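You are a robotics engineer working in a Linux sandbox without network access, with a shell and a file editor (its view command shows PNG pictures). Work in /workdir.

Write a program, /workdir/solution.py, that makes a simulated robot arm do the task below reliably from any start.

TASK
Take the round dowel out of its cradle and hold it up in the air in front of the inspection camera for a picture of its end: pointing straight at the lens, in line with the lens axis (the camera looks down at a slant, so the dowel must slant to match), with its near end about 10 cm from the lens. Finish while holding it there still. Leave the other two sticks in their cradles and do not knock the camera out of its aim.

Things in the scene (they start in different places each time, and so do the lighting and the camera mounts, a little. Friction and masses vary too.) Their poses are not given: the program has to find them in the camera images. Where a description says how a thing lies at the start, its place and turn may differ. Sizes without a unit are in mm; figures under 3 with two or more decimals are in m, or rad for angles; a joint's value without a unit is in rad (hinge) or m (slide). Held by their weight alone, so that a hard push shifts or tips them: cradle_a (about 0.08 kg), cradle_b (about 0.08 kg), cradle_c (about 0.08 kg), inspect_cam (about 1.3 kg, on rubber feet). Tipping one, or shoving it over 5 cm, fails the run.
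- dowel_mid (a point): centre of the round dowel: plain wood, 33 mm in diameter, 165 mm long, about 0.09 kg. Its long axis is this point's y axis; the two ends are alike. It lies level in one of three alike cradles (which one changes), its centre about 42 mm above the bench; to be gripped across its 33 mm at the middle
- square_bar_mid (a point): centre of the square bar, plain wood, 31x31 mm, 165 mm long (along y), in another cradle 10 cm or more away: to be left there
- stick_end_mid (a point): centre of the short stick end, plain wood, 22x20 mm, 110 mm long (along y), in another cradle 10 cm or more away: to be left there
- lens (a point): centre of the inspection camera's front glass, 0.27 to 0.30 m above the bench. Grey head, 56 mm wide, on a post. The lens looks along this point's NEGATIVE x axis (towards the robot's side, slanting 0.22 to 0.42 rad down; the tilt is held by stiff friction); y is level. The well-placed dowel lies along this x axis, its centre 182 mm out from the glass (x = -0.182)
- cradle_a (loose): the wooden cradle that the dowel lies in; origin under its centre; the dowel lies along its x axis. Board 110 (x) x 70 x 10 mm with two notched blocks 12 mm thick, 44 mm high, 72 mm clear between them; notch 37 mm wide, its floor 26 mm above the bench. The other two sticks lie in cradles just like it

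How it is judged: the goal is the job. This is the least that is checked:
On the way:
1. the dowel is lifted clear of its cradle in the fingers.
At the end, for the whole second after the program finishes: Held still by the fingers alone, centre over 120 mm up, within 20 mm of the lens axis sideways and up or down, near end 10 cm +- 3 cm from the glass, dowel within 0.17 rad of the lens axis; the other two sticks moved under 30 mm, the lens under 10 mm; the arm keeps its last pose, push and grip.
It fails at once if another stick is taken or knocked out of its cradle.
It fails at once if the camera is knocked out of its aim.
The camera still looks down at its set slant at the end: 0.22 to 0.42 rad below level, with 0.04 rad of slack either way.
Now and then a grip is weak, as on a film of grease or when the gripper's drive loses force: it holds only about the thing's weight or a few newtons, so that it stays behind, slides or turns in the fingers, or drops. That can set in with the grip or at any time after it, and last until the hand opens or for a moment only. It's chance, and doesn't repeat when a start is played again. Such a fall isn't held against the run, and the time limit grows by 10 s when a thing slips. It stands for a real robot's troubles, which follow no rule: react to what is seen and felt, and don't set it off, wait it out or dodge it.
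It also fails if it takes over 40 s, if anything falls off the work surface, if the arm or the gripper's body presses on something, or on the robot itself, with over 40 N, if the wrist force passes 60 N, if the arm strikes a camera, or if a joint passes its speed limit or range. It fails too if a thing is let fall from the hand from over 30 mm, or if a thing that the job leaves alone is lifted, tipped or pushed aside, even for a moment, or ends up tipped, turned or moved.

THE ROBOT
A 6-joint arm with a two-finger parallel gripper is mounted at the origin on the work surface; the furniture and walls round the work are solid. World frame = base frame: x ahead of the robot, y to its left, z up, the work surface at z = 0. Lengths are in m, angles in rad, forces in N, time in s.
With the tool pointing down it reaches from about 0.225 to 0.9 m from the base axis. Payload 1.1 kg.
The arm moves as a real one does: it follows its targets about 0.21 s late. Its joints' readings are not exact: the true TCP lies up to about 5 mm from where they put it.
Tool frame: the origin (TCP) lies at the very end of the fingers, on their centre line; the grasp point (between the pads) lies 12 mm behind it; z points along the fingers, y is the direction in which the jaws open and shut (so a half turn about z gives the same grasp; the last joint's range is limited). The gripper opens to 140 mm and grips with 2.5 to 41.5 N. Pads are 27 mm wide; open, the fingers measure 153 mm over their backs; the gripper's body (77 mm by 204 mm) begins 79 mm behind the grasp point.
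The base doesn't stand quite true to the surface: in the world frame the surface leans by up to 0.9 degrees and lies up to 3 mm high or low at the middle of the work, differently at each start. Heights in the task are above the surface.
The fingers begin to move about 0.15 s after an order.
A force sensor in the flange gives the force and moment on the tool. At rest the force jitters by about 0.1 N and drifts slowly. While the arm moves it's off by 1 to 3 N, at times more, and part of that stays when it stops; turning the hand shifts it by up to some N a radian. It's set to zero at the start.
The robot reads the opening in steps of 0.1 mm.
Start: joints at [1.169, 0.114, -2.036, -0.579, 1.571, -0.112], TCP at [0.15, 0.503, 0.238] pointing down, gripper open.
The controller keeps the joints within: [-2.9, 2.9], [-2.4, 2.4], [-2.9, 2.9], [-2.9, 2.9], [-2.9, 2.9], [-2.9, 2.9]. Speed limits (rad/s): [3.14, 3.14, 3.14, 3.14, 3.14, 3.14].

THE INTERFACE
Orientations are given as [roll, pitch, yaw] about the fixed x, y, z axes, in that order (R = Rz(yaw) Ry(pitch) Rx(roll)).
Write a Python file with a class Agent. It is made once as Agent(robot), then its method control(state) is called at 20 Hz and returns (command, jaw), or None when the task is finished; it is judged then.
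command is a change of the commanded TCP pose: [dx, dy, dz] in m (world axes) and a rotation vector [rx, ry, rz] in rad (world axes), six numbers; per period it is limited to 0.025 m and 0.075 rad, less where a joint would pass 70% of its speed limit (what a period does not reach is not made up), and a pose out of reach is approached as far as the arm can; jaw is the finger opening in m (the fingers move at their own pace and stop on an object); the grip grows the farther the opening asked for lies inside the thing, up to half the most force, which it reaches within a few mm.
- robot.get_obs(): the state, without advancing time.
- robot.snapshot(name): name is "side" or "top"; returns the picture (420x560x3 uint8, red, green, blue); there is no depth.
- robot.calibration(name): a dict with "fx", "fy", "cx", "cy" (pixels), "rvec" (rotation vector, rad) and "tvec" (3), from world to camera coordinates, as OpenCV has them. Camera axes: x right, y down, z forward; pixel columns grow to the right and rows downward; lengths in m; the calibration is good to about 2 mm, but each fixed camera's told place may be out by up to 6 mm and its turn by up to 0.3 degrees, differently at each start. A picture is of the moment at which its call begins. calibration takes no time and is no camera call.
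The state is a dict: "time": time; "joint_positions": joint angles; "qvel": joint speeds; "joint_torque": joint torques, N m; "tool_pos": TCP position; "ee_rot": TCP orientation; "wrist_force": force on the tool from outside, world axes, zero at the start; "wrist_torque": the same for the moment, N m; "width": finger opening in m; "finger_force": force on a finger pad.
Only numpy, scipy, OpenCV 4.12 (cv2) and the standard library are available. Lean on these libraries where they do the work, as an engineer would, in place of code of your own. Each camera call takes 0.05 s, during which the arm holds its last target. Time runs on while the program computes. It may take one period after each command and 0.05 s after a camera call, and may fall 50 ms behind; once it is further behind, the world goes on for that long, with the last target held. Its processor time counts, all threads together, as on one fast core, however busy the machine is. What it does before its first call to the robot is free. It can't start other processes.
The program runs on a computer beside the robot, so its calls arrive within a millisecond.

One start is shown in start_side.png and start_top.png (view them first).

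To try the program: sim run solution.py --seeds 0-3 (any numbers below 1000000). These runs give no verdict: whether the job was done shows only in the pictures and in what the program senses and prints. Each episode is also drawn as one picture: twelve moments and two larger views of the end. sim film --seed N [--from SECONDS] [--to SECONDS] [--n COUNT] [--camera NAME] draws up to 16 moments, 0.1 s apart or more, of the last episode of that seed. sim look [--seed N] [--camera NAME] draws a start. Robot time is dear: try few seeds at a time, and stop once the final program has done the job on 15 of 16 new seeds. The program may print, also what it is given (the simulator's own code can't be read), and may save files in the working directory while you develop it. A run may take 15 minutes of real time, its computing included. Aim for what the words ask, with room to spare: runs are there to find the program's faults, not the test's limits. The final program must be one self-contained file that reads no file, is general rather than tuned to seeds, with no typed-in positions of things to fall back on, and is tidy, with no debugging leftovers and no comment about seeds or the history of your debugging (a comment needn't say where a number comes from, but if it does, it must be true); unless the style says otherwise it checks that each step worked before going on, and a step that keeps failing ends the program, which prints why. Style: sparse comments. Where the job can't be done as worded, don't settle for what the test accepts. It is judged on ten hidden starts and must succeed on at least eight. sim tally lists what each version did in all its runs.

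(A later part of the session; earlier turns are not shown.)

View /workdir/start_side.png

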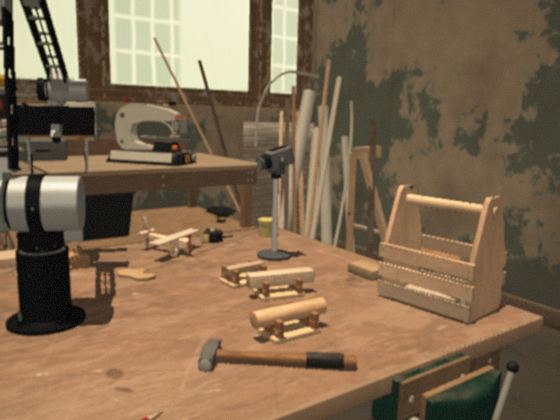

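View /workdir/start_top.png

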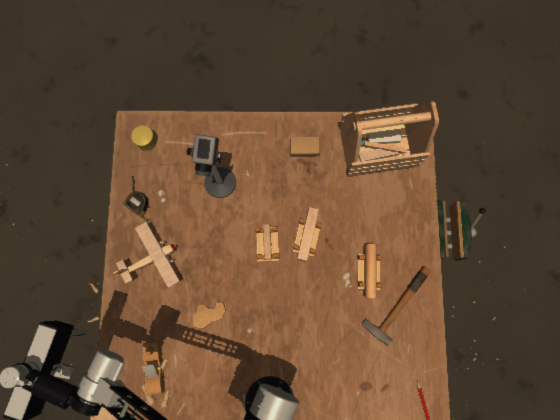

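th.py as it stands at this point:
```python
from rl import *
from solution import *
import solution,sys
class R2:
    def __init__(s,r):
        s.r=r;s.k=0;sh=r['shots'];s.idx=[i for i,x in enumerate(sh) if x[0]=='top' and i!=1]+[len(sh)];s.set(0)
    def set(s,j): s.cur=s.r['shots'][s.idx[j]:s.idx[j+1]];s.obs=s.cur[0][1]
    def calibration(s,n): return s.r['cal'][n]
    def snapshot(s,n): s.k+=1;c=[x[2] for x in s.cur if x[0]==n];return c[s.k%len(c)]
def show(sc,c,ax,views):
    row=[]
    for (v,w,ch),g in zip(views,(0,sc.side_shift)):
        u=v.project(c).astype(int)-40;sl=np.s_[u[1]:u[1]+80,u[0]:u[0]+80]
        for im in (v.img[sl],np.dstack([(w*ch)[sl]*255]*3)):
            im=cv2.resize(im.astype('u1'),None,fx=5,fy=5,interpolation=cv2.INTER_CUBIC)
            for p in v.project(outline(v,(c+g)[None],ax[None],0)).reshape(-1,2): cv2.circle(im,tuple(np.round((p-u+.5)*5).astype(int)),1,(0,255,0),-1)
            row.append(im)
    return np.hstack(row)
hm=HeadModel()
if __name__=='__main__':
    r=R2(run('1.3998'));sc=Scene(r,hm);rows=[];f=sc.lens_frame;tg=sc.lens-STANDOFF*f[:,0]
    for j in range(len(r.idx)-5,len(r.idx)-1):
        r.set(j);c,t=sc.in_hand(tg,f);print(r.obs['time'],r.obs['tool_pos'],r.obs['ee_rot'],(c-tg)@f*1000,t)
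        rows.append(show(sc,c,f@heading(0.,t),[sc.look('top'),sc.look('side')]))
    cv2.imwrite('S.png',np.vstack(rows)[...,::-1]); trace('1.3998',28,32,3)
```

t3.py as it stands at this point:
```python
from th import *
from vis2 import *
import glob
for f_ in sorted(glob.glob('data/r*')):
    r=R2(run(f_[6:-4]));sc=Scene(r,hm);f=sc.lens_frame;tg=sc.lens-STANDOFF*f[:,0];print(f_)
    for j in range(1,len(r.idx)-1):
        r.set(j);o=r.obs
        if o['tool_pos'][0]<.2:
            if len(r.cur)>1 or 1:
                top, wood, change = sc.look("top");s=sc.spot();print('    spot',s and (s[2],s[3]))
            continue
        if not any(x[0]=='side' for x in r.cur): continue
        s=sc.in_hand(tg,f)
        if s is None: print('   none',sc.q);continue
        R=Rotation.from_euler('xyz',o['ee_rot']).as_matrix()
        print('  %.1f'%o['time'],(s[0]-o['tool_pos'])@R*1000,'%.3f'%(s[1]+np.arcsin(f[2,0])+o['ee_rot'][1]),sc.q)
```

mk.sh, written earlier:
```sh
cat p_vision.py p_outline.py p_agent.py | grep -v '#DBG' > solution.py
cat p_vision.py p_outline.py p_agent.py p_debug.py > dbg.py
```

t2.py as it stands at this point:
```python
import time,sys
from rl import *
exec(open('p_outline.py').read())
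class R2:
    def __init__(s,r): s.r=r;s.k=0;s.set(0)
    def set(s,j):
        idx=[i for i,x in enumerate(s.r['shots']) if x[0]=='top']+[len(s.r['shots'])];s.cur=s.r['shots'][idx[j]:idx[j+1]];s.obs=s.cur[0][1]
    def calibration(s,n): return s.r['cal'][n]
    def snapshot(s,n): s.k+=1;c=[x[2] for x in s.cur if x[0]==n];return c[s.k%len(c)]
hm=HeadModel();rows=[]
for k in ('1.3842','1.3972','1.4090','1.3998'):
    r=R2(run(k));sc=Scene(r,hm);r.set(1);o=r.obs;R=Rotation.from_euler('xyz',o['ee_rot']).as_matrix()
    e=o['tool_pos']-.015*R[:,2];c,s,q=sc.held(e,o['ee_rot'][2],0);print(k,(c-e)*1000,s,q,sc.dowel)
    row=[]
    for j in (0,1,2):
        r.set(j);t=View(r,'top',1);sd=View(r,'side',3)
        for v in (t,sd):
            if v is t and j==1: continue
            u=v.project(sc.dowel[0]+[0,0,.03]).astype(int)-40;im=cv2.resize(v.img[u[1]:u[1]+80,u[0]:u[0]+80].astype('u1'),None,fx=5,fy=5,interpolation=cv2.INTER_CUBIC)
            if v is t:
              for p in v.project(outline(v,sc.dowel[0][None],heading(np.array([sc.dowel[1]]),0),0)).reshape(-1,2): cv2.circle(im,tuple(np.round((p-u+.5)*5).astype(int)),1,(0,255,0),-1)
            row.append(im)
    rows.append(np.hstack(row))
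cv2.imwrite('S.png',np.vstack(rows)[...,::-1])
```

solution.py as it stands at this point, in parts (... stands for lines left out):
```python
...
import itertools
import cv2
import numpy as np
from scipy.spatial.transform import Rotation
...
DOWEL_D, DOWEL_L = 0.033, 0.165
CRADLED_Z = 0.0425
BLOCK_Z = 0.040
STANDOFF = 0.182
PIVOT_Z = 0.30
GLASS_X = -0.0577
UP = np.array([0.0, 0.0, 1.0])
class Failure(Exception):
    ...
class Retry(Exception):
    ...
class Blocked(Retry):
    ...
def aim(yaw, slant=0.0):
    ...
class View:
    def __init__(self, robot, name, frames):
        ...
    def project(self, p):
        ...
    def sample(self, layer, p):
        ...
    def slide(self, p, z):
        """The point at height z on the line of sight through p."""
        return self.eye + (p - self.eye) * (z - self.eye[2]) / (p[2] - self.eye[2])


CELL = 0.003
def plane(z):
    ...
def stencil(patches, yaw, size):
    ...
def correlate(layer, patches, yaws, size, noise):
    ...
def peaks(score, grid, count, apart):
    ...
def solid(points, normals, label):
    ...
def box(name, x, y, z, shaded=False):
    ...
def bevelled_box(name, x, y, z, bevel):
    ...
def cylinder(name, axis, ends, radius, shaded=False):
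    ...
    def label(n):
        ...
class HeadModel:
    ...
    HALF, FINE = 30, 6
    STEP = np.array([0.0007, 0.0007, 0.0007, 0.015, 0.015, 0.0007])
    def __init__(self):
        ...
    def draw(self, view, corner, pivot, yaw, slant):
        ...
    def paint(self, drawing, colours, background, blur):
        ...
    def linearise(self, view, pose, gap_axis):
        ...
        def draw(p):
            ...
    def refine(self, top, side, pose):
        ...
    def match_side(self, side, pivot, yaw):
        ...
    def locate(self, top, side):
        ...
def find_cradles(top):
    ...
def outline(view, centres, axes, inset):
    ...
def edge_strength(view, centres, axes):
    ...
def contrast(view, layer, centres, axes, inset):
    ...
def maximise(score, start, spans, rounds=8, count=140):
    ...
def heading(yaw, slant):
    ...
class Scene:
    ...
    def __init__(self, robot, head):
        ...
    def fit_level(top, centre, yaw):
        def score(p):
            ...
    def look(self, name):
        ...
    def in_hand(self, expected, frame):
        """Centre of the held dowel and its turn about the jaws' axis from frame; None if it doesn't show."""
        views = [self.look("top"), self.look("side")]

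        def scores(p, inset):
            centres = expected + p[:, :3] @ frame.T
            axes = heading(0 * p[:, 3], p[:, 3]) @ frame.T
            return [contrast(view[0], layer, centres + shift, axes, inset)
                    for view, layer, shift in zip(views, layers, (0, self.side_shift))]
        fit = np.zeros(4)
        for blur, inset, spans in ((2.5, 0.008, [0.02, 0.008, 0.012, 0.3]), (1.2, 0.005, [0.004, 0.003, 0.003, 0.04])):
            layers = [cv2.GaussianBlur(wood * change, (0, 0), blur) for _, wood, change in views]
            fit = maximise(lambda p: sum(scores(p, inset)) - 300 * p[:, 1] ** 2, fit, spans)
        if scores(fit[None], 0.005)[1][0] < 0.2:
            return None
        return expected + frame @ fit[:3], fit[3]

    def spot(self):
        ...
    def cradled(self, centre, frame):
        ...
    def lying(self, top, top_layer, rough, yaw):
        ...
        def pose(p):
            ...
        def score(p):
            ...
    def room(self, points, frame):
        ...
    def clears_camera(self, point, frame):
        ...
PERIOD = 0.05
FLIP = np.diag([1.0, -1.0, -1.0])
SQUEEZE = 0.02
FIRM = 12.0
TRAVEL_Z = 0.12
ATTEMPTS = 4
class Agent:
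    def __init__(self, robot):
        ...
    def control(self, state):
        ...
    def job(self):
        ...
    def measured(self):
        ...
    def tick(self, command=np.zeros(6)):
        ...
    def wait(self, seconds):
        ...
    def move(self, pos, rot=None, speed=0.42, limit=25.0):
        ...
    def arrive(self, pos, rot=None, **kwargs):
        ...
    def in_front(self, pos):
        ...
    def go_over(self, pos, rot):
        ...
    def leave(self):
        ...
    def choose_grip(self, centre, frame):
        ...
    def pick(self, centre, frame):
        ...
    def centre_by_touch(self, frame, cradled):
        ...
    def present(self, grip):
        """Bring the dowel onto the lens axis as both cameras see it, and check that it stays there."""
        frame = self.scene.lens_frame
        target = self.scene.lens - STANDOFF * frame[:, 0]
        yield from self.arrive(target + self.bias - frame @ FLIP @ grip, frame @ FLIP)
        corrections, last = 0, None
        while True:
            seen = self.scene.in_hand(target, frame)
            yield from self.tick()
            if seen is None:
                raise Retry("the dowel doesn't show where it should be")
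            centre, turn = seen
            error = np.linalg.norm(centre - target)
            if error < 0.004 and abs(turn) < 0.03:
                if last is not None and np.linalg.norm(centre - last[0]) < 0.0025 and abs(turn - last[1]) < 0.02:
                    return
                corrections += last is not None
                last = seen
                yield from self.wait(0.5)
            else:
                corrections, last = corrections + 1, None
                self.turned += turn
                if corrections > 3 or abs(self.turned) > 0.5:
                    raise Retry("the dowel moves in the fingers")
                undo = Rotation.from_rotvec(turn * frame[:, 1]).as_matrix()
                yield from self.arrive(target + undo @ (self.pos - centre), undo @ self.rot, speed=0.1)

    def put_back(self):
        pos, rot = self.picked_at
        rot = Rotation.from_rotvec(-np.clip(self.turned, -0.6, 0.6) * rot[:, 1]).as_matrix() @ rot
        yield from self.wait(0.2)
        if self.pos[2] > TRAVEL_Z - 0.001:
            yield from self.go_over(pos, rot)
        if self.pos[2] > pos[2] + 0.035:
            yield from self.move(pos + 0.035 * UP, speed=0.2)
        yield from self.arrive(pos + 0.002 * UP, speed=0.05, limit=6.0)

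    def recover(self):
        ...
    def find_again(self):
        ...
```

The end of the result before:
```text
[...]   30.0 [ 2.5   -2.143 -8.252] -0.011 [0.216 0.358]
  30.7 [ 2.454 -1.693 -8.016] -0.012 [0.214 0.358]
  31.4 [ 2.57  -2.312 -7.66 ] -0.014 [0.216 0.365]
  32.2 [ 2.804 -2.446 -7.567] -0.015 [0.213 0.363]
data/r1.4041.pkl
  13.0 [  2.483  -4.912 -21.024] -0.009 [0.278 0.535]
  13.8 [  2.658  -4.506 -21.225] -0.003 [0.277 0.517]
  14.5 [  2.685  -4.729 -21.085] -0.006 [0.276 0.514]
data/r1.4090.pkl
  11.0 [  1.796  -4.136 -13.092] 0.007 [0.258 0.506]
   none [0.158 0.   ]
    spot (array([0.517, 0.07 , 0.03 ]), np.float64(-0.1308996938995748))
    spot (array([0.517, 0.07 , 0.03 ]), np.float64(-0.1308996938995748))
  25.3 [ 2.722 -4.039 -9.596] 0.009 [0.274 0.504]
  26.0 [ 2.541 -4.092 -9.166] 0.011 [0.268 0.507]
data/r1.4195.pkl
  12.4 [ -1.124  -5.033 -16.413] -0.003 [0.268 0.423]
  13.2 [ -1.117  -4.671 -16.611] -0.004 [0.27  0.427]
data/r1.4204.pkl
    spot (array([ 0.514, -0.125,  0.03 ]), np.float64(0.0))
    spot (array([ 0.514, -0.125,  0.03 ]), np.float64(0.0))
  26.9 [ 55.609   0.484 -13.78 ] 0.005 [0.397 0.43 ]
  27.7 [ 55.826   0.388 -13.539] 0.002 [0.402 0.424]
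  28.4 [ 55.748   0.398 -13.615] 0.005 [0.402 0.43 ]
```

```bash
cd /workdir; python3 - <<'E'
s=open('p_outline.py').read()
a=s.index('        fit = np.zeros(4)');b=s.index('        self.q =')
s=s[:a]+'''        fit = np.zeros(4)
        for blur, inset, spans, count in ((2.5, 0.008, [0.025, 0.006, 0.015, 0.55], 350),
                                          (1.2, 0.005, [0.005, 0.003, 0.003, 0.05], 140)):
            layers = [cv2.GaussianBlur(wood * change, (0, 0), blur) for _, wood, change in views]
            fit = maximise(lambda p: sum(scores(p, inset)) - 300 * p[:, 1] ** 2, fit, spans, count=count)
'''+s[b:]
s=s.replace("[1][0] < 0.2:","[1][0] < 0.18:")
open('p_outline.py','w').write(s)
s=open('p_agent.py').read()
a=s.index('        corrections, last = 0, None');b=s.index('    def put_back')
s=s[:a]+'''        moved = 0
        for slack in (1, 1.5, 2, 2, 2):
            centre, turn = yield from self.see_held(target, frame)
            if np.linalg.norm(centre - target) < 0.004 * slack and abs(turn) < 0.035 * slack:
                yield from self.wait(0.4)
                later, later_turn = yield from self.see_held(target, frame)
                if np.linalg.norm(later - centre) < 0.002 and abs(later_turn - turn) < 0.02:
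                    print(f"Holding the dowel {np.linalg.norm(later - target) * 1000:.1f} mm and "
                          f"{abs(later_turn):.3f} rad from its place before the lens, as seen.")
                    return
                moved += 1
            else:
                self.turned += turn
                moved += slack > 1
                if moved > 1 or abs(self.turned) > 0.45:
                    break
                undo = Rotation.from_rotvec(turn * frame[:, 1]).as_matrix()
                yield from self.arrive(target + undo @ (self.pos - centre), undo @ self.rot, speed=0.1)
            if moved > 1:
                break
        raise Retry("the dowel moves in the fingers")

    def see_held(self, expected, frame):
        seen = self.scene.in_hand(expected, frame)
        yield from self.tick()
        if seen is None:
            raise Retry("the dowel doesn't show in the fingers")
        print(f"{self.state['time']:.2f} seen", (seen[0] - expected) @ frame * 1000, round(seen[1], 3), self.scene.q)  #DBG
        return seen

'''+s[b:]
s=s.replace('''        rot = Rotation.from_rotvec(-np.clip(self.turned, -0.6, 0.6) * rot[:, 1]).as_matrix() @ rot
''','''        levelling = np.clip(self.turned, -0.6, 0.6)
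        rot = Rotation.from_rotvec(-levelling * rot[:, 1]).as_matrix() @ rot
        slow_from = 0.035 + DOWEL_L / 2 * abs(np.sin(self.turned - levelling))
''').replace('''        if self.pos[2] > pos[2] + 0.035:
            yield from self.move(pos + 0.035 * UP, speed=0.2)''','''        if self.pos[2] > pos[2] + slow_from:
            yield from self.move(pos + slow_from * UP, speed=0.2)''')
open('p_agent.py','w').write(s)
E
sh mk.sh; cat p_vision.py p_outline.py > vis2.py; cat > t4.py <<'E'
from th import *
from vis2 import *
import glob,time
for f_ in sorted(glob.glob('data/r*'))[::2]:
    r=R2(run(f_[6:-4]));sc=Scene(r,hm);f=sc.lens_frame;tg=sc.lens-STANDOFF*f[:,0];r.set(len(r.idx)-2)
    c0,t0=sc.in_hand(tg,f);o=[];t=time.time()
    for dt,d in ((1.1,[.02,0,.01]),(-1.1,[-.03,0,0]),(.6,[.05,0,.015]),(-.5,[-.05,0,.02]),(0,[.04,0,.01])):
        s=sc.in_hand(tg+f@d,f@aim(0,dt));o.append(s and (round(float(np.linalg.norm(s[0]-c0))*1000),round(float(s[1]+dt-t0),2)))
    print(f_,o,(time.time()-t)/5)
E
OPENBLAS_NUM_THREADS=1 python3 t4.py; sed -n '/^# -* sticks/,$p' solution.py
```

```text
data/r1.3635.pkl [None, (0, 0.0), None, (0, 0.0), (0, 0.0)] 0.15886216163635253
data/r1.3798.pkl [None, (0, -0.0), None, (0, -0.0), (0, -0.0)] 0.14725522994995116
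data/r1.3956.pkl [None, None, None, (0, -0.0), None] 0.15647592544555664
data/r1.3998.pkl [(0, 0.0), (0, -0.0), (0, 0.0), (0, 0.0), (0, -0.0)] 0.1553205966949463
data/r1.4041.pkl [(0, -0.0), (0, -0.0), (0, 0.0), (0, -0.0), (0, -0.0)] 0.16213517189025878
data/r1.4195.pkl [None, (0, -0.0), None, (0, -0.0), (0, -0.0)] 0.16287713050842284
# ---------------------------------------------------------------- sticks

def find_cradles(top):
    """(centre, yaw, tint of the stick) for the three cradles, most dowel-like first."""
    grid = plane(BLOCK_Z)
    pattern = [(-60, 60, -46, -17, 0), (-60, 60, 17, 46, 0), (-55, 55, -35, -17, 0.3), (-55, 55, 17, 35, 0.3)]
    pattern += [(x - 7, x + 7, y - 9, y + 9, 1) for x in (-42, 42) for y in (-26, 26)]
    score, yaws = correlate(top.sample(top.tint, grid), pattern,
                            np.linspace(-np.pi / 2, np.pi / 2, 30, endpoint=False), 0.078, 0.04)
    found = []
    for cell in peaks(score, grid, 3, 0.07):
        if score[cell] > 0.45:
            line = grid[cell] + np.outer(np.linspace(-0.04, 0.04, 21), aim(yaws[cell])[:, 0])
            found.append((grid[cell], yaws[cell], np.median(top.sample(top.tint, line))))
    if len(found) < 2:
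        raise Failure("can't find the cradles")
    return sorted(found, key=lambda c: -c[2])


def outline(view, centres, axes, inset):
    """Points inset from the dowel's silhouette, in strips: [pose, strip, point, xyz]."""
    sight = centres - view.eye
    across = np.cross(axes, sight)
    across /= np.linalg.norm(across, axis=1, keepdims=True)
    bulge = np.cross(axes, across) * np.sign((axes * sight).sum(1, keepdims=True))
    along = np.linspace(-0.078, 0.078, 40).reshape(8, 5)
    edge = np.full_like(along, DOWEL_D / 2 - inset)
    arc = np.linspace(-0.75, 0.75, 10).reshape(2, 5)
    tip = np.full_like(arc, DOWEL_L / 2 - inset)
    u = np.vstack([along, along, tip, -tip])
    v = np.vstack([edge, -edge, DOWEL_D / 2 * np.sin([*arc, *arc])])
    w = np.vstack([0 * edge, 0 * edge, DOWEL_D / 2 * np.cos(arc), -DOWEL_D / 2 * np.cos(arc)])
    return centres[:, None, None] + sum(k[..., None] * d[:, None, None] for k, d in ((u, axes), (v, across), (w, bulge)))


def edge_strength(view, centres, axes):
    inside, outside = outline(view, centres, axes, 0.003), outline(view, centres, axes, -0.003)
    layers = (view.tint * 8, (view.log[..., 0] - view.log[..., 1]) * 4, view.log[..., 1] * 2)
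    steps = [(view.sample(k, inside) - view.sample(k, outside)).mean(2) for k in layers]
    return np.tanh(np.linalg.norm(steps, axis=0)).mean(1)


def contrast(view, layer, centres, axes, inset):
    inside, outside = outline(view, centres, axes, inset), outline(view, centres, axes, -inset)
    return (view.sample(layer, inside) - view.sample(layer, outside)).mean((1, 2))


def maximise(score, start, spans, rounds=8, count=140):
    """Cross-entropy search; score takes a batch of candidates."""
    rng = np.random.default_rng(0)
    mean, cov = np.array(start, float), np.diag(np.square(spans))
    for _ in range(rounds):
        batch = rng.multivariate_normal(mean, cov, count)
        best = batch[np.argsort(score(batch))[-count // 7:]]
        cov = 0.25 * cov + 0.75 * np.cov(best.T)
        mean = best.mean(0)
    return mean


def heading(yaw, slant):
    return np.stack([np.cos(yaw) * np.cos(slant), np.sin(yaw) * np.cos(slant), np.sin(slant) + 0 * yaw], -1)


class Scene:
    """Things as the top camera places them; the side view is shifted to agree at the lens."""

    def __init__(self, robot, head):
        self.robot = robot
        self.top, self.side = View(robot, "top", 2), View(robot, "side", 4)
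        pose = head.locate(self.top, self.side)
        self.pivot = self.top.slide(pose[:3], PIVOT_Z)
        self.side_shift = pose[:3] + pose[5] * self.side.R[0] - self.pivot
        self.disagreement = pose[5] * self.side.R[0] * [1, 1, 0]
        self.lens_frame = aim(pose[3], pose[4])
        self.lens = self.pivot + GLASS_X * self.lens_frame[:, 0]

        self.cradles = find_cradles(self.top)
        centre, yaw, self.tint = self.cradles[0]
        self.seat = self.fit_level(self.top, self.top.slide(centre, CRADLED_Z), yaw)
        self.bench = centre * [1, 1, 0] + np.mgrid[-0.2:0.2:50j, -0.2:0.2:50j, 0:0:1j][..., 0].T
        self.side_tint = self.tint - 0.03 + np.median(self.side.sample(self.side.tint, self.bench)
                                                      - self.top.sample(self.top.tint, self.bench))

    @staticmethod
    def fit_level(top, centre, yaw):
        def score(p):
            return edge_strength(top, np.c_[p[:, :2], np.full(len(p), centre[2])], heading(p[:, 2], 0))
        x, y, yaw = maximise(score, [*centre[:2], yaw], [0.004, 0.004, 0.06])
        return np.array([x, y, centre[2]]), aim(yaw)

    def look(self, name):
        """A new view, with maps of what is dowel-coloured and of what has changed since the start."""
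        first, frames, tint, spread = {"top": (self.top, 1, self.tint, 0.04),
                                       "side": (self.side, 2, self.side_tint, 0.08)}[name]
        view = View(self.robot, name, frames)
        change = np.linalg.norm(cv2.GaussianBlur(view.img - first.img, (0, 0), 0.6), axis=2)
        wood = np.exp(-((cv2.GaussianBlur(view.tint, (0, 0), 0.6) - tint) / spread) ** 2)
        full = np.maximum(0.8 * cv2.dilate(change, np.ones((5, 5))), 16)
        return view, wood, np.clip((change - 4) / (full - 4), 0, 1)

    def in_hand(self, expected, frame):
        """Centre of the held dowel and its turn about the jaws' axis from frame; None if it doesn't show."""
        views = [self.look("top"), self.look("side")]

        def scores(p, inset):
            centres = expected + p[:, :3] @ frame.T
            axes = heading(0 * p[:, 3], p[:, 3]) @ frame.T
            return [contrast(view[0], layer, centres + shift, axes, inset)
                    for view, layer, shift in zip(views, layers, (0, self.side_shift))]
        fit = np.zeros(4)
        for blur, inset, spans, count in ((2.5, 0.008, [0.025, 0.006, 0.015, 0.55], 350),
                                          (1.2, 0.005, [0.005, 0.003, 0.003, 0.05], 140)):
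            layers = [cv2.GaussianBlur(wood * change, (0, 0), blur) for _, wood, change in views]
            fit = maximise(lambda p: sum(scores(p, inset)) - 300 * p[:, 1] ** 2, fit, spans, count=count)
        if scores(fit[None], 0.005)[1][0] < 0.18:
            return None
        return expected + frame @ fit[:3], fit[3]

    def spot(self):
        """Rough place and yaw of the dowel, wherever it lies."""
        top, wood, change = self.look("top")
        rim = self.top.project(outline(self.top, self.seat[0][None], self.seat[1][None, :, 0], -0.002))
        cv2.fillConvexPoly(change, cv2.convexHull(np.int32(rim.reshape(-1, 2).round())), 1.0)
        layer = wood * change
        grid = plane(0.03)
        score, yaws = correlate(top.sample(layer, grid), [(-92, 92, -24, 24, 0), (-81, 81, -15, 15, 1)],
                                np.linspace(-np.pi / 2, np.pi / 2, 24, endpoint=False), 0.096, 0.25)
        cell = next(peaks(score, grid, 1, 0))
        return (top, layer, grid[cell], yaws[cell]) if score[cell] > 0.42 else None

    def cradled(self, centre, frame):
        off = np.abs((centre - self.seat[0]) @ self.seat[1])
        return (off < [0.04, 0.01, 0.005]).all() and abs(frame[:, 0] @ self.seat[1][:, 0]) > np.cos(0.12)

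    def lying(self, top, top_layer, rough, yaw):
        """Pose of the dowel: back in its cradle, on the bench, or leaning on something."""
        centre, frame = self.fit_level(top, top.slide(rough, CRADLED_Z), yaw)
        if self.cradled(centre, frame):
            return centre, frame
        side, wood, change = self.look("side")
        layers = [cv2.GaussianBlur(k, (0, 0), 1.0) for k in (top_layer, wood * change)]

        def pose(p):
            z = DOWEL_D / 2 + np.abs(p[:, 3:4]) + DOWEL_L / 2 * np.abs(np.sin(p[:, 4:5]))
            seen = np.c_[p[:, :2], np.full(len(p), rough[2])]
            return top.eye + (seen - top.eye) * (z - top.eye[2]) / (rough[2] - top.eye[2]), heading(p[:, 2], p[:, 4])

        def score(p):
            centres, axes = pose(p)
            return (2 * contrast(top, layers[0], centres, axes, 0.004) - 2 * centres[:, 2]
                    + contrast(side, layers[1], centres + self.side_shift, axes, 0.004)
                    + edge_strength(side, centres + self.side_shift, axes))
        fit = maximise(score, [*rough[:2], yaw, 0, 0], [0.004, 0.004, 0.06, 0.025, 0.2], 12, 210)
        centre = pose(fit[None])[0][0]
        if centre[2] < 0.026:
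            return top.slide(centre, DOWEL_D / 2), aim(fit[2])
        return centre, aim(fit[2], fit[4])

    def room(self, points, frame):
        """For each point of the dowel, the widest gap the fingers have beside it, going by the first picture."""
        log = cv2.GaussianBlur(self.top.log, (0, 0), 0.7)
        log -= [np.median(self.top.sample(k.copy(), self.bench)) for k in np.moveaxis(log, 2, 0)]
        clutter = np.float32((np.abs(np.diff(log)).max(2) > 0.07) | (log[..., 1] > 0.3))
        gaps = np.arange(0, 0.03, 0.002)
        x, y, z = np.meshgrid(np.linspace(-0.018, 0.018, 7), [-1, 1], [0.0, 0.035])
        beside = np.stack(np.broadcast_arrays(x.ravel(), y.ravel() * (DOWEL_D / 2 + 0.005 + gaps[:, None]), z.ravel()), -1)
        blocked = self.top.sample(clutter, points[:, None, None] + beside @ frame.T).mean(2) > 0.03
        return np.array([np.append(gaps[row], 0.03)[0] for row in blocked])

    def clears_camera(self, point, frame):
        """Whether the gripper's body and the wrist, gripping here, stay off the camera's post and head."""
        post = self.pivot - np.outer(np.linspace(0, 0.28, 15), UP)
        head = self.lens + np.outer(np.linspace(0.02, 0.08, 4), self.lens_frame[:, 0])
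        for spheres, radius in ((post, 0.015), (head, 0.035)):
            for height, half in ((0.165, [0.039, 0.102, 0.085]), (0.25, [0.035, 0.035, 0.09])):
                outside = np.abs((spheres - point) @ frame - height * UP) - half
                if np.linalg.norm(np.maximum(outside, 0), axis=1).min() < radius:
                    return False
        return True


# ---------------------------------------------------------------- motion

PERIOD = 0.05
FLIP = np.diag([1.0, -1.0, -1.0])
SQUEEZE = 0.02
FIRM = 12.0
TRAVEL_Z = 0.12
ATTEMPTS = 4


class Agent:
    def __init__(self, robot):
        self.head = HeadModel()
        self.robot = robot
        self.state = robot.get_obs()
        self.pos, self.rot = self.home = self.measured()
        self.jaw = self.state["width"]
        self.holding = self.setting_down = False
        self.weak_for = 0.0
        self.scene = None
        self.bias = None        # from where the top camera places a thing to where the arm finds it
        self.picked_at = None
        self.turned = 0.0
        self.blocked_at = []
        self.steps = self.job()

    def control(self, state):
        self.state = state
        try:
            return next(self.steps), self.jaw
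        except Failure as reason:
            print("Giving up:", reason)
        except StopIteration:
            pass
        return None

    def job(self):
        self.scene = Scene(self.robot, self.head)
        self.bias = self.scene.disagreement / 2
        dowel = self.scene.seat
        for attempt in range(ATTEMPTS):
            try:
                if attempt:
                    dowel = yield from self.find_again()
                centre = yield from self.pick(*dowel)
                yield from self.present(centre)
                return
            except Retry as reason:
                print(f"{self.state['time']:.1f} s: {reason}")
                yield from self.recover()
        raise Failure(f"no success in {ATTEMPTS} attempts")

    def measured(self):
        return np.array(self.state["tool_pos"]), Rotation.from_euler("xyz", self.state["ee_rot"]).as_matrix()

    def tick(self, command=np.zeros(6)):
        yield command
        if self.holding:
            if self.state["width"] < DOWEL_D - 0.004:
                raise Retry("the dowel slipped out of the fingers")
            self.weak_for = self.weak_for + PERIOD if self.state["finger_force"] < FIRM else 0.0
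            if self.weak_for > 0.3 and not self.setting_down:
                raise Retry("the grip has lost its force")

    def wait(self, seconds):
        for _ in range(round(seconds / PERIOD)):
            yield from self.tick()

    def move(self, pos, rot=None, speed=0.42, limit=25.0):
        """Straight, smooth move that stops if the wrist force changes by more than limit."""
        shift = pos - self.pos
        turn = Rotation.from_matrix((self.rot if rot is None else rot) @ self.rot.T).as_rotvec()
        length = np.linalg.norm(shift)
        seconds = max(1.5 * length / speed, 1.5 * np.linalg.norm(turn) / 1.2, np.sqrt(6 * length / 1.5), 0.1)
        t = np.linspace(0, 1, int(np.ceil(seconds / PERIOD)) + 1)
        force = np.array(self.state["wrist_force"])
        for part in np.diff(3 * t ** 2 - 2 * t ** 3):
            self.pos = self.pos + part * shift
            self.rot = Rotation.from_rotvec(part * turn).as_matrix() @ self.rot
            yield from self.tick(part * np.r_[shift, turn])
            if np.linalg.norm(self.state["wrist_force"] - force) > limit:
                back = self.measured()[0] - 0.002 * shift / max(length, 1e-6)
                while np.linalg.norm(step := np.clip(back - self.pos, -0.014, 0.014)) > 1e-6:
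                    self.pos = self.pos + step
                    yield np.r_[step, 0, 0, 0]
                raise Blocked("the hand met something")

    def arrive(self, pos, rot=None, **kwargs):
        """Move, let the arm catch up and check that it got there."""
        rot = self.rot if rot is None else rot
        for _ in range(2):
            yield from self.move(pos, rot, **kwargs)
            yield from self.wait(0.4)
            at, facing = self.measured()
            if np.linalg.norm(at - pos) < 0.005 and Rotation.from_matrix(rot @ facing.T).magnitude() < 0.03:
                return
            yield from self.wait(0.3)
            self.pos, self.rot = self.measured()
        raise Retry("the arm doesn't get to its target")

    def in_front(self, pos):
        """The point pos drawn back until the hand can pass in front of the camera."""
        ahead = np.cross(self.scene.lens_frame[:, 1], UP)
        return pos - ahead * max(0.0, (pos - self.scene.lens) @ ahead + 0.15)

    def go_over(self, pos, rot):
        over = np.r_[pos[:2], max(TRAVEL_Z, pos[2] + 0.07)]
        yield from self.move(self.in_front(over), rot)
        yield from self.arrive(over)

    def leave(self):
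        """Straight up from the bench, then back from the camera."""
        if self.pos[2] < TRAVEL_Z:
            yield from self.move(np.r_[self.pos[:2], TRAVEL_Z], speed=0.16)
        yield from self.move(self.in_front(self.pos))

    def choose_grip(self, centre, frame):
        """Point of a stray dowel to grip, and the gap to leave at each finger."""
        points = [centre + along * frame[:, 0] for along in sorted(np.linspace(-0.06, 0.06, 13), key=abs)]
        points = np.array([p for p in points if self.scene.clears_camera(p, frame) and 0.23 < np.hypot(*p[:2]) < 0.89
                           and all(np.linalg.norm(p - q) > 0.025 for q in self.blocked_at)])
        if not len(points):
            raise Failure("the dowel lies where the hand can't get at it")
        gaps = np.clip(self.scene.room(points, frame) - 0.008, 0.006, 0.018)
        best = np.argmax(gaps - 0.05 * np.linalg.norm(points - centre, axis=1))
        return points[best], max(gaps[best], 0.01)

    def pick(self, centre, frame):
        """Grip and lift the dowel; returns its centre in the tool frame."""
        cradled = self.scene.cradled(centre, frame)
        if cradled:
            point, gap = centre + (self.scene.seat[0] - centre) @ frame[:, 0] * frame[:, 0], 0.018
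        else:
            point, gap = self.choose_grip(centre, frame)
        depth = min(0.016, point[2] - 0.005)
        tip = point + self.bias - depth * frame[:, 2]
        self.jaw = DOWEL_D + 2 * gap
        yield from self.go_over(tip, frame @ FLIP)
        try:
            yield from self.move(tip + (0.04 if cradled else 0.07) * UP, speed=0.2)
            yield from self.arrive(tip, speed=0.06 if cradled else 0.045, limit=6.0)
        except Blocked:
            if self.pos[2] > point[2] - 0.002:
                self.blocked_at.append(point)
                raise
            yield from self.wait(0.4)
        yield from self.centre_by_touch(frame, cradled)
        self.jaw = SQUEEZE
        for _ in range(20):
            yield from self.tick()
            if self.state["finger_force"] > FIRM:
                break
        yield from self.wait(0.15)
        if not DOWEL_D - 0.0016 < self.state["width"] < DOWEL_D + 0.002:
            raise Retry(f"gripped {self.state['width'] * 1000:.1f} mm, which isn't the dowel")
        if self.state["finger_force"] < FIRM:
            raise Retry("the grip is weak")
        self.picked_at, self.turned = (self.pos, self.rot), 0.0
        self.holding, self.weak_for = True, 0.0
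        yield from self.leave()
        return (centre - point) @ self.rot + [0, 0, -depth]

    def centre_by_touch(self, frame, cradled):
        """Close until one pad touches, then shift the hand so that closing doesn't drag the cradle."""
        free, touching = [], []
        while len(touching) < 5 and self.jaw > DOWEL_D - 0.004:
            touched = self.state["finger_force"] > 0.04
            (touching if touched or touching else free).append(self.state["wrist_torque"] @ frame[:, 0])
            if not touching:
                self.jaw -= 0.001
            yield from self.tick()
        if not free or not touching or self.state["width"] < DOWEL_D + 0.001:
            return
        moment = np.mean(touching) - np.mean(free[-8:])
        if abs(moment) > 0.015:
            shift = np.sign(moment) * (self.state["width"] - DOWEL_D + 0.003) / 2 * frame[:, 1]
            if cradled:
                self.bias = self.bias + shift
            yield from self.move(self.pos + shift, speed=0.04)
            yield from self.wait(0.2)

    def present(self, grip):
        """Bring the dowel onto the lens axis as both cameras see it, and check that it stays there."""
        frame = self.scene.lens_frame
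        target = self.scene.lens - STANDOFF * frame[:, 0]
        yield from self.arrive(target + self.bias - frame @ FLIP @ grip, frame @ FLIP)
        moved = 0
        for slack in (1, 1.5, 2, 2, 2):
            centre, turn = yield from self.see_held(target, frame)
            if np.linalg.norm(centre - target) < 0.004 * slack and abs(turn) < 0.035 * slack:
                yield from self.wait(0.4)
                later, later_turn = yield from self.see_held(target, frame)
                if np.linalg.norm(later - centre) < 0.002 and abs(later_turn - turn) < 0.02:
                    print(f"Holding the dowel {np.linalg.norm(later - target) * 1000:.1f} mm and "
                          f"{abs(later_turn):.3f} rad from its place before the lens, as seen.")
                    return
                moved += 1
            else:
                self.turned += turn
                moved += slack > 1
                if moved > 1 or abs(self.turned) > 0.45:
                    break
                undo = Rotation.from_rotvec(turn * frame[:, 1]).as_matrix()
                yield from self.arrive(target + undo @ (self.pos - centre), undo @ self.rot, speed=0.1)
            if moved > 1:
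                break
        raise Retry("the dowel moves in the fingers")

    def see_held(self, expected, frame):
        seen = self.scene.in_hand(expected, frame)
        yield from self.tick()
        if seen is None:
            raise Retry("the dowel doesn't show in the fingers")
        return seen

    def put_back(self):
        pos, rot = self.picked_at
        levelling = np.clip(self.turned, -0.6, 0.6)
        rot = Rotation.from_rotvec(-levelling * rot[:, 1]).as_matrix() @ rot
        slow_from = 0.035 + DOWEL_L / 2 * abs(np.sin(self.turned - levelling))
        yield from self.wait(0.2)
        if self.pos[2] > TRAVEL_Z - 0.001:
            yield from self.go_over(pos, rot)
        if self.pos[2] > pos[2] + slow_from:
            yield from self.move(pos + slow_from * UP, speed=0.2)
        yield from self.arrive(pos + 0.002 * UP, speed=0.05, limit=6.0)

    def recover(self):
        """Set the dowel down if it is still held, let go and clear the cameras' view."""
        if self.holding:
            self.setting_down = True
            try:
                yield from self.put_back()
            except Retry as reason:
                if self.state["width"] > DOWEL_D - 0.004 and self.pos[2] > self.picked_at[0][2] + 0.028:
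                    raise Failure(f"can't set the dowel down: {reason}")
        self.holding = self.setting_down = False
        self.jaw = max(self.jaw, DOWEL_D + 0.02)
        yield from self.wait(0.4)
        try:
            yield from self.leave()
            yield from self.move(*self.home)
        except Blocked as reason:
            raise Failure(f"can't withdraw: {reason}")

    def find_again(self):
        before = None
        for _ in range(8):
            seen = self.scene.spot()
            yield from self.tick()
            if seen and before and np.linalg.norm(seen[2] - before[2]) < 0.005:
                return self.scene.lying(*seen)
            before = seen
        raise Failure("can't see the dowel lying still anywhere")
```

```bash
cd /workdir; python3 - <<'E'
s=open('p_outline.py').read()
a=s.index('        views = [self.look("top"), self.look("side")]');b=s.index('    def spot')
s=s[:a]+'''        top, side = [(view, cv2.GaussianBlur(wood * change, (0, 0), 1.2))
                     for view, wood, change in (self.look("top"), self.look("side"))]

        def pose(p):
            return expected + p[:, :3] @ frame.T, heading(0, p[:, 3]) @ frame.T

        def score(p):
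            centres, axes = pose(p)
            return (contrast(*top, centres, axes) + contrast(*side, centres + self.side_shift, axes)
                    - 300 * p[:, 1] ** 2)
        rough = np.mgrid[-0.07:0.07:15j, 0:0:1j, -0.04:0.04:11j, -1.3:1.3:27j].reshape(4, -1).T
        centres, axes = pose(rough)
        lines = centres[:, None] + np.linspace(-0.08, 0.08, 17)[:, None] * axes[:, None]
        cover = side[0].sample(side[1], lines + self.side_shift) + 0.3 * top[0].sample(top[1], lines)
        fit = maximise(score, rough[cover.sum(1).argmax()], [0.008, 0.005, 0.006, 0.1], rounds=12)
        centres, axes = pose(fit[None])
        self.q = np.r_[contrast(*top, centres, axes), contrast(*side, centres + self.side_shift, axes)]  #DBG
        if contrast(*side, centres + self.side_shift, axes)[0] < 0.18:
            return None
        return centres[0], fit[3]

'''+s[b:]
s=s.replace("def contrast(view, layer, centres, axes, inset):\n    inside, outside = outline(view, centres, axes, inset), outline(view, centres, axes, -inset)","def contrast(view, layer, centres, axes):\n    inside, outside = outline(view, centres, axes, 0.005), outline(view, centres, axes, -0.005)")
s=s.replace("centres, axes, 0.004)","centres, axes)").replace("axes, 0.004)","axes)")
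s=s.replace("np.stack([np.cos(yaw) * np.cos(slant), np.sin(yaw) * np.cos(slant), np.sin(slant) + 0 * yaw], -1)","vectors(np.cos(yaw) * np.cos(slant), np.sin(yaw) * np.cos(slant), np.sin(slant))")
s=s.replace("def heading(","def vectors(x, y, z):\n    return np.stack(np.broadcast_arrays(x, y, z), -1)\n\n\ndef heading(")
s=s.replace("np.stack(np.broadcast_arrays(x.ravel(), y.ravel() * (DOWEL_D / 2 + 0.005 + gaps[:, None]), z.ravel()), -1)","vectors(x.ravel(), y.ravel() * (DOWEL_D / 2 + 0.005 + gaps[:, None]), z.ravel())")
s=s.replace("np.c_[p[:, :2], np.full(len(p), centre[2])]","vectors(p[:, 0], p[:, 1], centre[2])")
s=s.replace("""            seen = np.c_[p[:, :2], np.full(len(p), rough[2])]
            return top.eye + (seen - top.eye) * (z - top.eye[2]) / (rough[2] - top.eye[2]), heading""","""            return top.slide(vectors(p[:, 0], p[:, 1], rough[2]), z), heading""")
s=s.replace("    return centres[:, None, None] + sum(k[..., None] * d[:, None, None] for k, d in ((u, axes), (v, across), (w, bulge)))","    return centres[:, None, None] + vectors(u, v, w) @ np.stack([axes, across, bulge], 1)[:, None]")
s=s.replace("        self.cradles = find_cradles(self.top)\n        centre, yaw, self.tint = self.cradles[0]","        centre, yaw, self.tint = find_dowel_cradle(self.top)")
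s=s.replace("centre * [1, 1, 0] + np.mgrid[-0.2:0.2:50j, -0.2:0.2:50j, 0:0:1j][..., 0].T","centre + vectors(*np.mgrid[-0.2:0.2:50j, -0.2:0.2:50j], -centre[2])")
open('p_outline.py','w').write(s)
s=open('p_vision.py').read()
s=s.replace("/ (p[2] - self.eye[2])","/ (p[..., 2:] - self.eye[2])")
s=s.replace("def find_cradles(top):\n    \"\"\"(centre, yaw, tint of the stick) for the three cradles, most dowel-like first.","def find_dowel_cradle(top):\n    \"\"\"Centre, yaw and stick tint of the cradle whose stick is the most orange: that is the dowel.")
s=s.replace("""    if len(found) < 2:
        raise Failure("can't find the cradles")
    return sorted(found, key=lambda c: -c[2])""","""    found.sort(key=lambda cradle: -cradle[2])
    if len(found) < 2 or found[0][2] < found[-1][2] + 0.07:
        raise Failure("can't tell which cradle holds the dowel")
    return found[0]""")
open('p_vision.py','w').write(s)
s=open('p_agent.py').read()
s=s.replace("speed=0.42, limit=25.0):","speed=0.42, limit=25.0, settle=0.0):").replace("for part in np.diff(3 * t ** 2 - 2 * t ** 3):","for part in np.r_[np.diff(3 * t ** 2 - 2 * t ** 3), np.zeros(round(settle / PERIOD))]:")
s=s.replace("            yield from self.move(pos, rot, **kwargs)\n            yield from self.wait(0.4)\n","            yield from self.move(pos, rot, settle=0.4, **kwargs)\n")
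a=s.index('        moved = 0');b=s.index('    def see_held')
s=s[:a]+'''        for slack in (1, 1.5, 2, 2):
            centre, turn = yield from self.see_held(target, frame)
            if np.linalg.norm(centre - target) < 0.004 * slack and abs(turn) < 0.035 * slack:
                yield from self.wait(0.4)
                later, later_turn = yield from self.see_held(target, frame)
                if np.linalg.norm(later - centre) < 0.002 and abs(later_turn - turn) < 0.02:
                    print(f"Holding still, as seen {np.linalg.norm(later - target) * 1000:.1f} mm and "
                          f"{abs(later_turn):.3f} rad from the ideal pose.")
                    return
                continue
            self.turned += turn
            if slack == 2 or abs(self.turned) > 0.45:
                break
            undo = Rotation.from_rotvec(turn * frame[:, 1]).as_matrix()
            yield from self.arrive(target + undo @ (self.pos - centre), undo @ self.rot, speed=0.1)
        raise Retry("the dowel moves in the fingers")

'''+s[b:]
s=s.replace("""                centre = yield from self.pick(*dowel)
                yield from self.present(centre)""","""                grip = yield from self.pick(*dowel)
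                yield from self.present(grip)""")
s=s.replace("        except Blocked:\n            if self.pos[2] > point","        except Blocked:\n            # Touching the bench with the pads already beside the dowel does no harm.\n            if self.pos[2] > point")
s=s.replace("        self.turned = 0.0\n        self.blocked","        self.turned = 0.0       # of the dowel in the fingers, since it was picked\n        self.blocked")
open('p_agent.py','w').write(s)
E
sh mk.sh; cat p_vision.py p_outline.py > vis2.py; OPENBLAS_NUM_THREADS=1 python3 t4.py; OPENBLAS_NUM_THREADS=1 python3 t3.py | grep -v spot | head -40; awk 'length>120' solution.py
```

```text
data/r1.3635.pkl [(0, 0.0), (0, 0.0), (0, 0.0), (0, 0.0), (0, 0.0)] 0.08612751960754395
data/r1.3798.pkl [(0, 0.0), (0, 0.0), (0, 0.0), (0, 0.0), (0, 0.0)] 0.08033084869384766
data/r1.3956.pkl [(0, -0.0), (0, -0.0), (0, -0.0), (0, -0.0), (0, -0.0)] 0.082958984375
data/r1.3998.pkl [(0, -0.0), (0, 0.0), (0, -0.0), (0, -0.0), (0, 0.0)] 0.07975811958312988
data/r1.4041.pkl [(0, 0.0), (0, 0.0), (0, 0.0), (0, -0.0), (0, 0.0)] 0.07947716712951661
data/r1.4195.pkl [(0, 0.0), (0, 0.0), (0, 0.0), (0, 0.0), (0, 0.0)] 0.08435149192810058
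data/r1.3635.pkl
  10.7 [  1.015  -0.723 -17.597] -0.006 [0.188 0.469]
  11.5 [  1.233  -1.025 -17.313] -0.004 [0.187 0.469]
data/r1.3794.pkl
  23.3 [ -6.205  -1.909 -20.829] 0.019 [0.268 0.437]
  24.1 [ -6.524  -2.064 -20.217] 0.022 [0.261 0.438]
  24.8 [ -6.129  -1.811 -20.57 ] 0.019 [0.266 0.44 ]
data/r1.3798.pkl
  25.7 [-1.959 -2.269 -9.647] 0.034 [0.248 0.407]
  26.5 [-1.747 -1.752 -9.299] 0.026 [0.254 0.413]
  27.3 [-1.964 -1.696 -9.273] 0.026 [0.248 0.416]
data/r1.3842.pkl
  25.3 [  1.278  -1.124 -11.587] 0.003 [0.252 0.53 ]
  26.0 [  1.38   -0.8   -11.458] -0.001 [0.249 0.532]
data/r1.3956.pkl
  10.5 [ -3.596   3.647 -20.549] 0.013 [0.198 0.418]
   none [0.394 0.038]
  26.3 [ 21.784   2.861 -15.332] 0.011 [0.256 0.418]
  27.1 [ 22.278   2.654 -14.451] 0.010 [0.239 0.417]
  27.8 [ 22.387   2.825 -14.81 ] 0.011 [0.24  0.428]
data/r1.3972.pkl
  11.8 [-10.25   -9.479 -19.179] 0.016 [0.254 0.473]
  30.8 [-10.009  -9.52  -21.334] -0.000 [0.247 0.475]
  31.6 [ -9.782  -9.069 -21.265] -0.009 [0.248 0.465]
  32.3 [ -9.771  -9.315 -21.43 ] -0.013 [0.245 0.466]
data/r1.3998.pkl
  25.1 [-28.109   1.73   -8.169] 0.028 [0.198 0.571]
  25.8 [-28.566   1.869  -8.113] 0.021 [0.197 0.568]
  26.6 [-28.528   1.181  -7.772] 0.027 [0.206 0.572]
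  27.4 [-28.368   1.36   -7.826] 0.026 [0.204 0.567]
data/r1.4030.pkl
  11.6 [  2.162  -2.012 -12.757] -0.014 [0.215 0.36 ]
  12.3 [77.129 -2.854 41.295] 1.387 [-0.009  0.353]
  30.0 [ 2.523 -2.136 -8.264] -0.010 [0.216 0.358]
  30.7 [ 2.353 -1.669 -8.058] -0.012 [0.214 0.359]
  31.4 [ 2.592 -2.356 -7.663] -0.014 [0.216 0.365]
  32.2 [ 2.687 -2.41  -7.623] -0.014 [0.213 0.363]
data/r1.4041.pkl
  13.0 [  2.545  -4.914 -21.004] -0.010 [0.278 0.534]
  13.8 [  2.732  -4.458 -21.182] -0.003 [0.276 0.517]
        greys = {"post": 150, "collar": 30, "barrel": 35, "plate": 40, "knob": 35, "body": 90, "glass": 100, "bolt": 130}
            rise, gap = np.linalg.solve((side.project(pivot + moves) - side.project(pivot)).T, seen - side.project(pivot))
```

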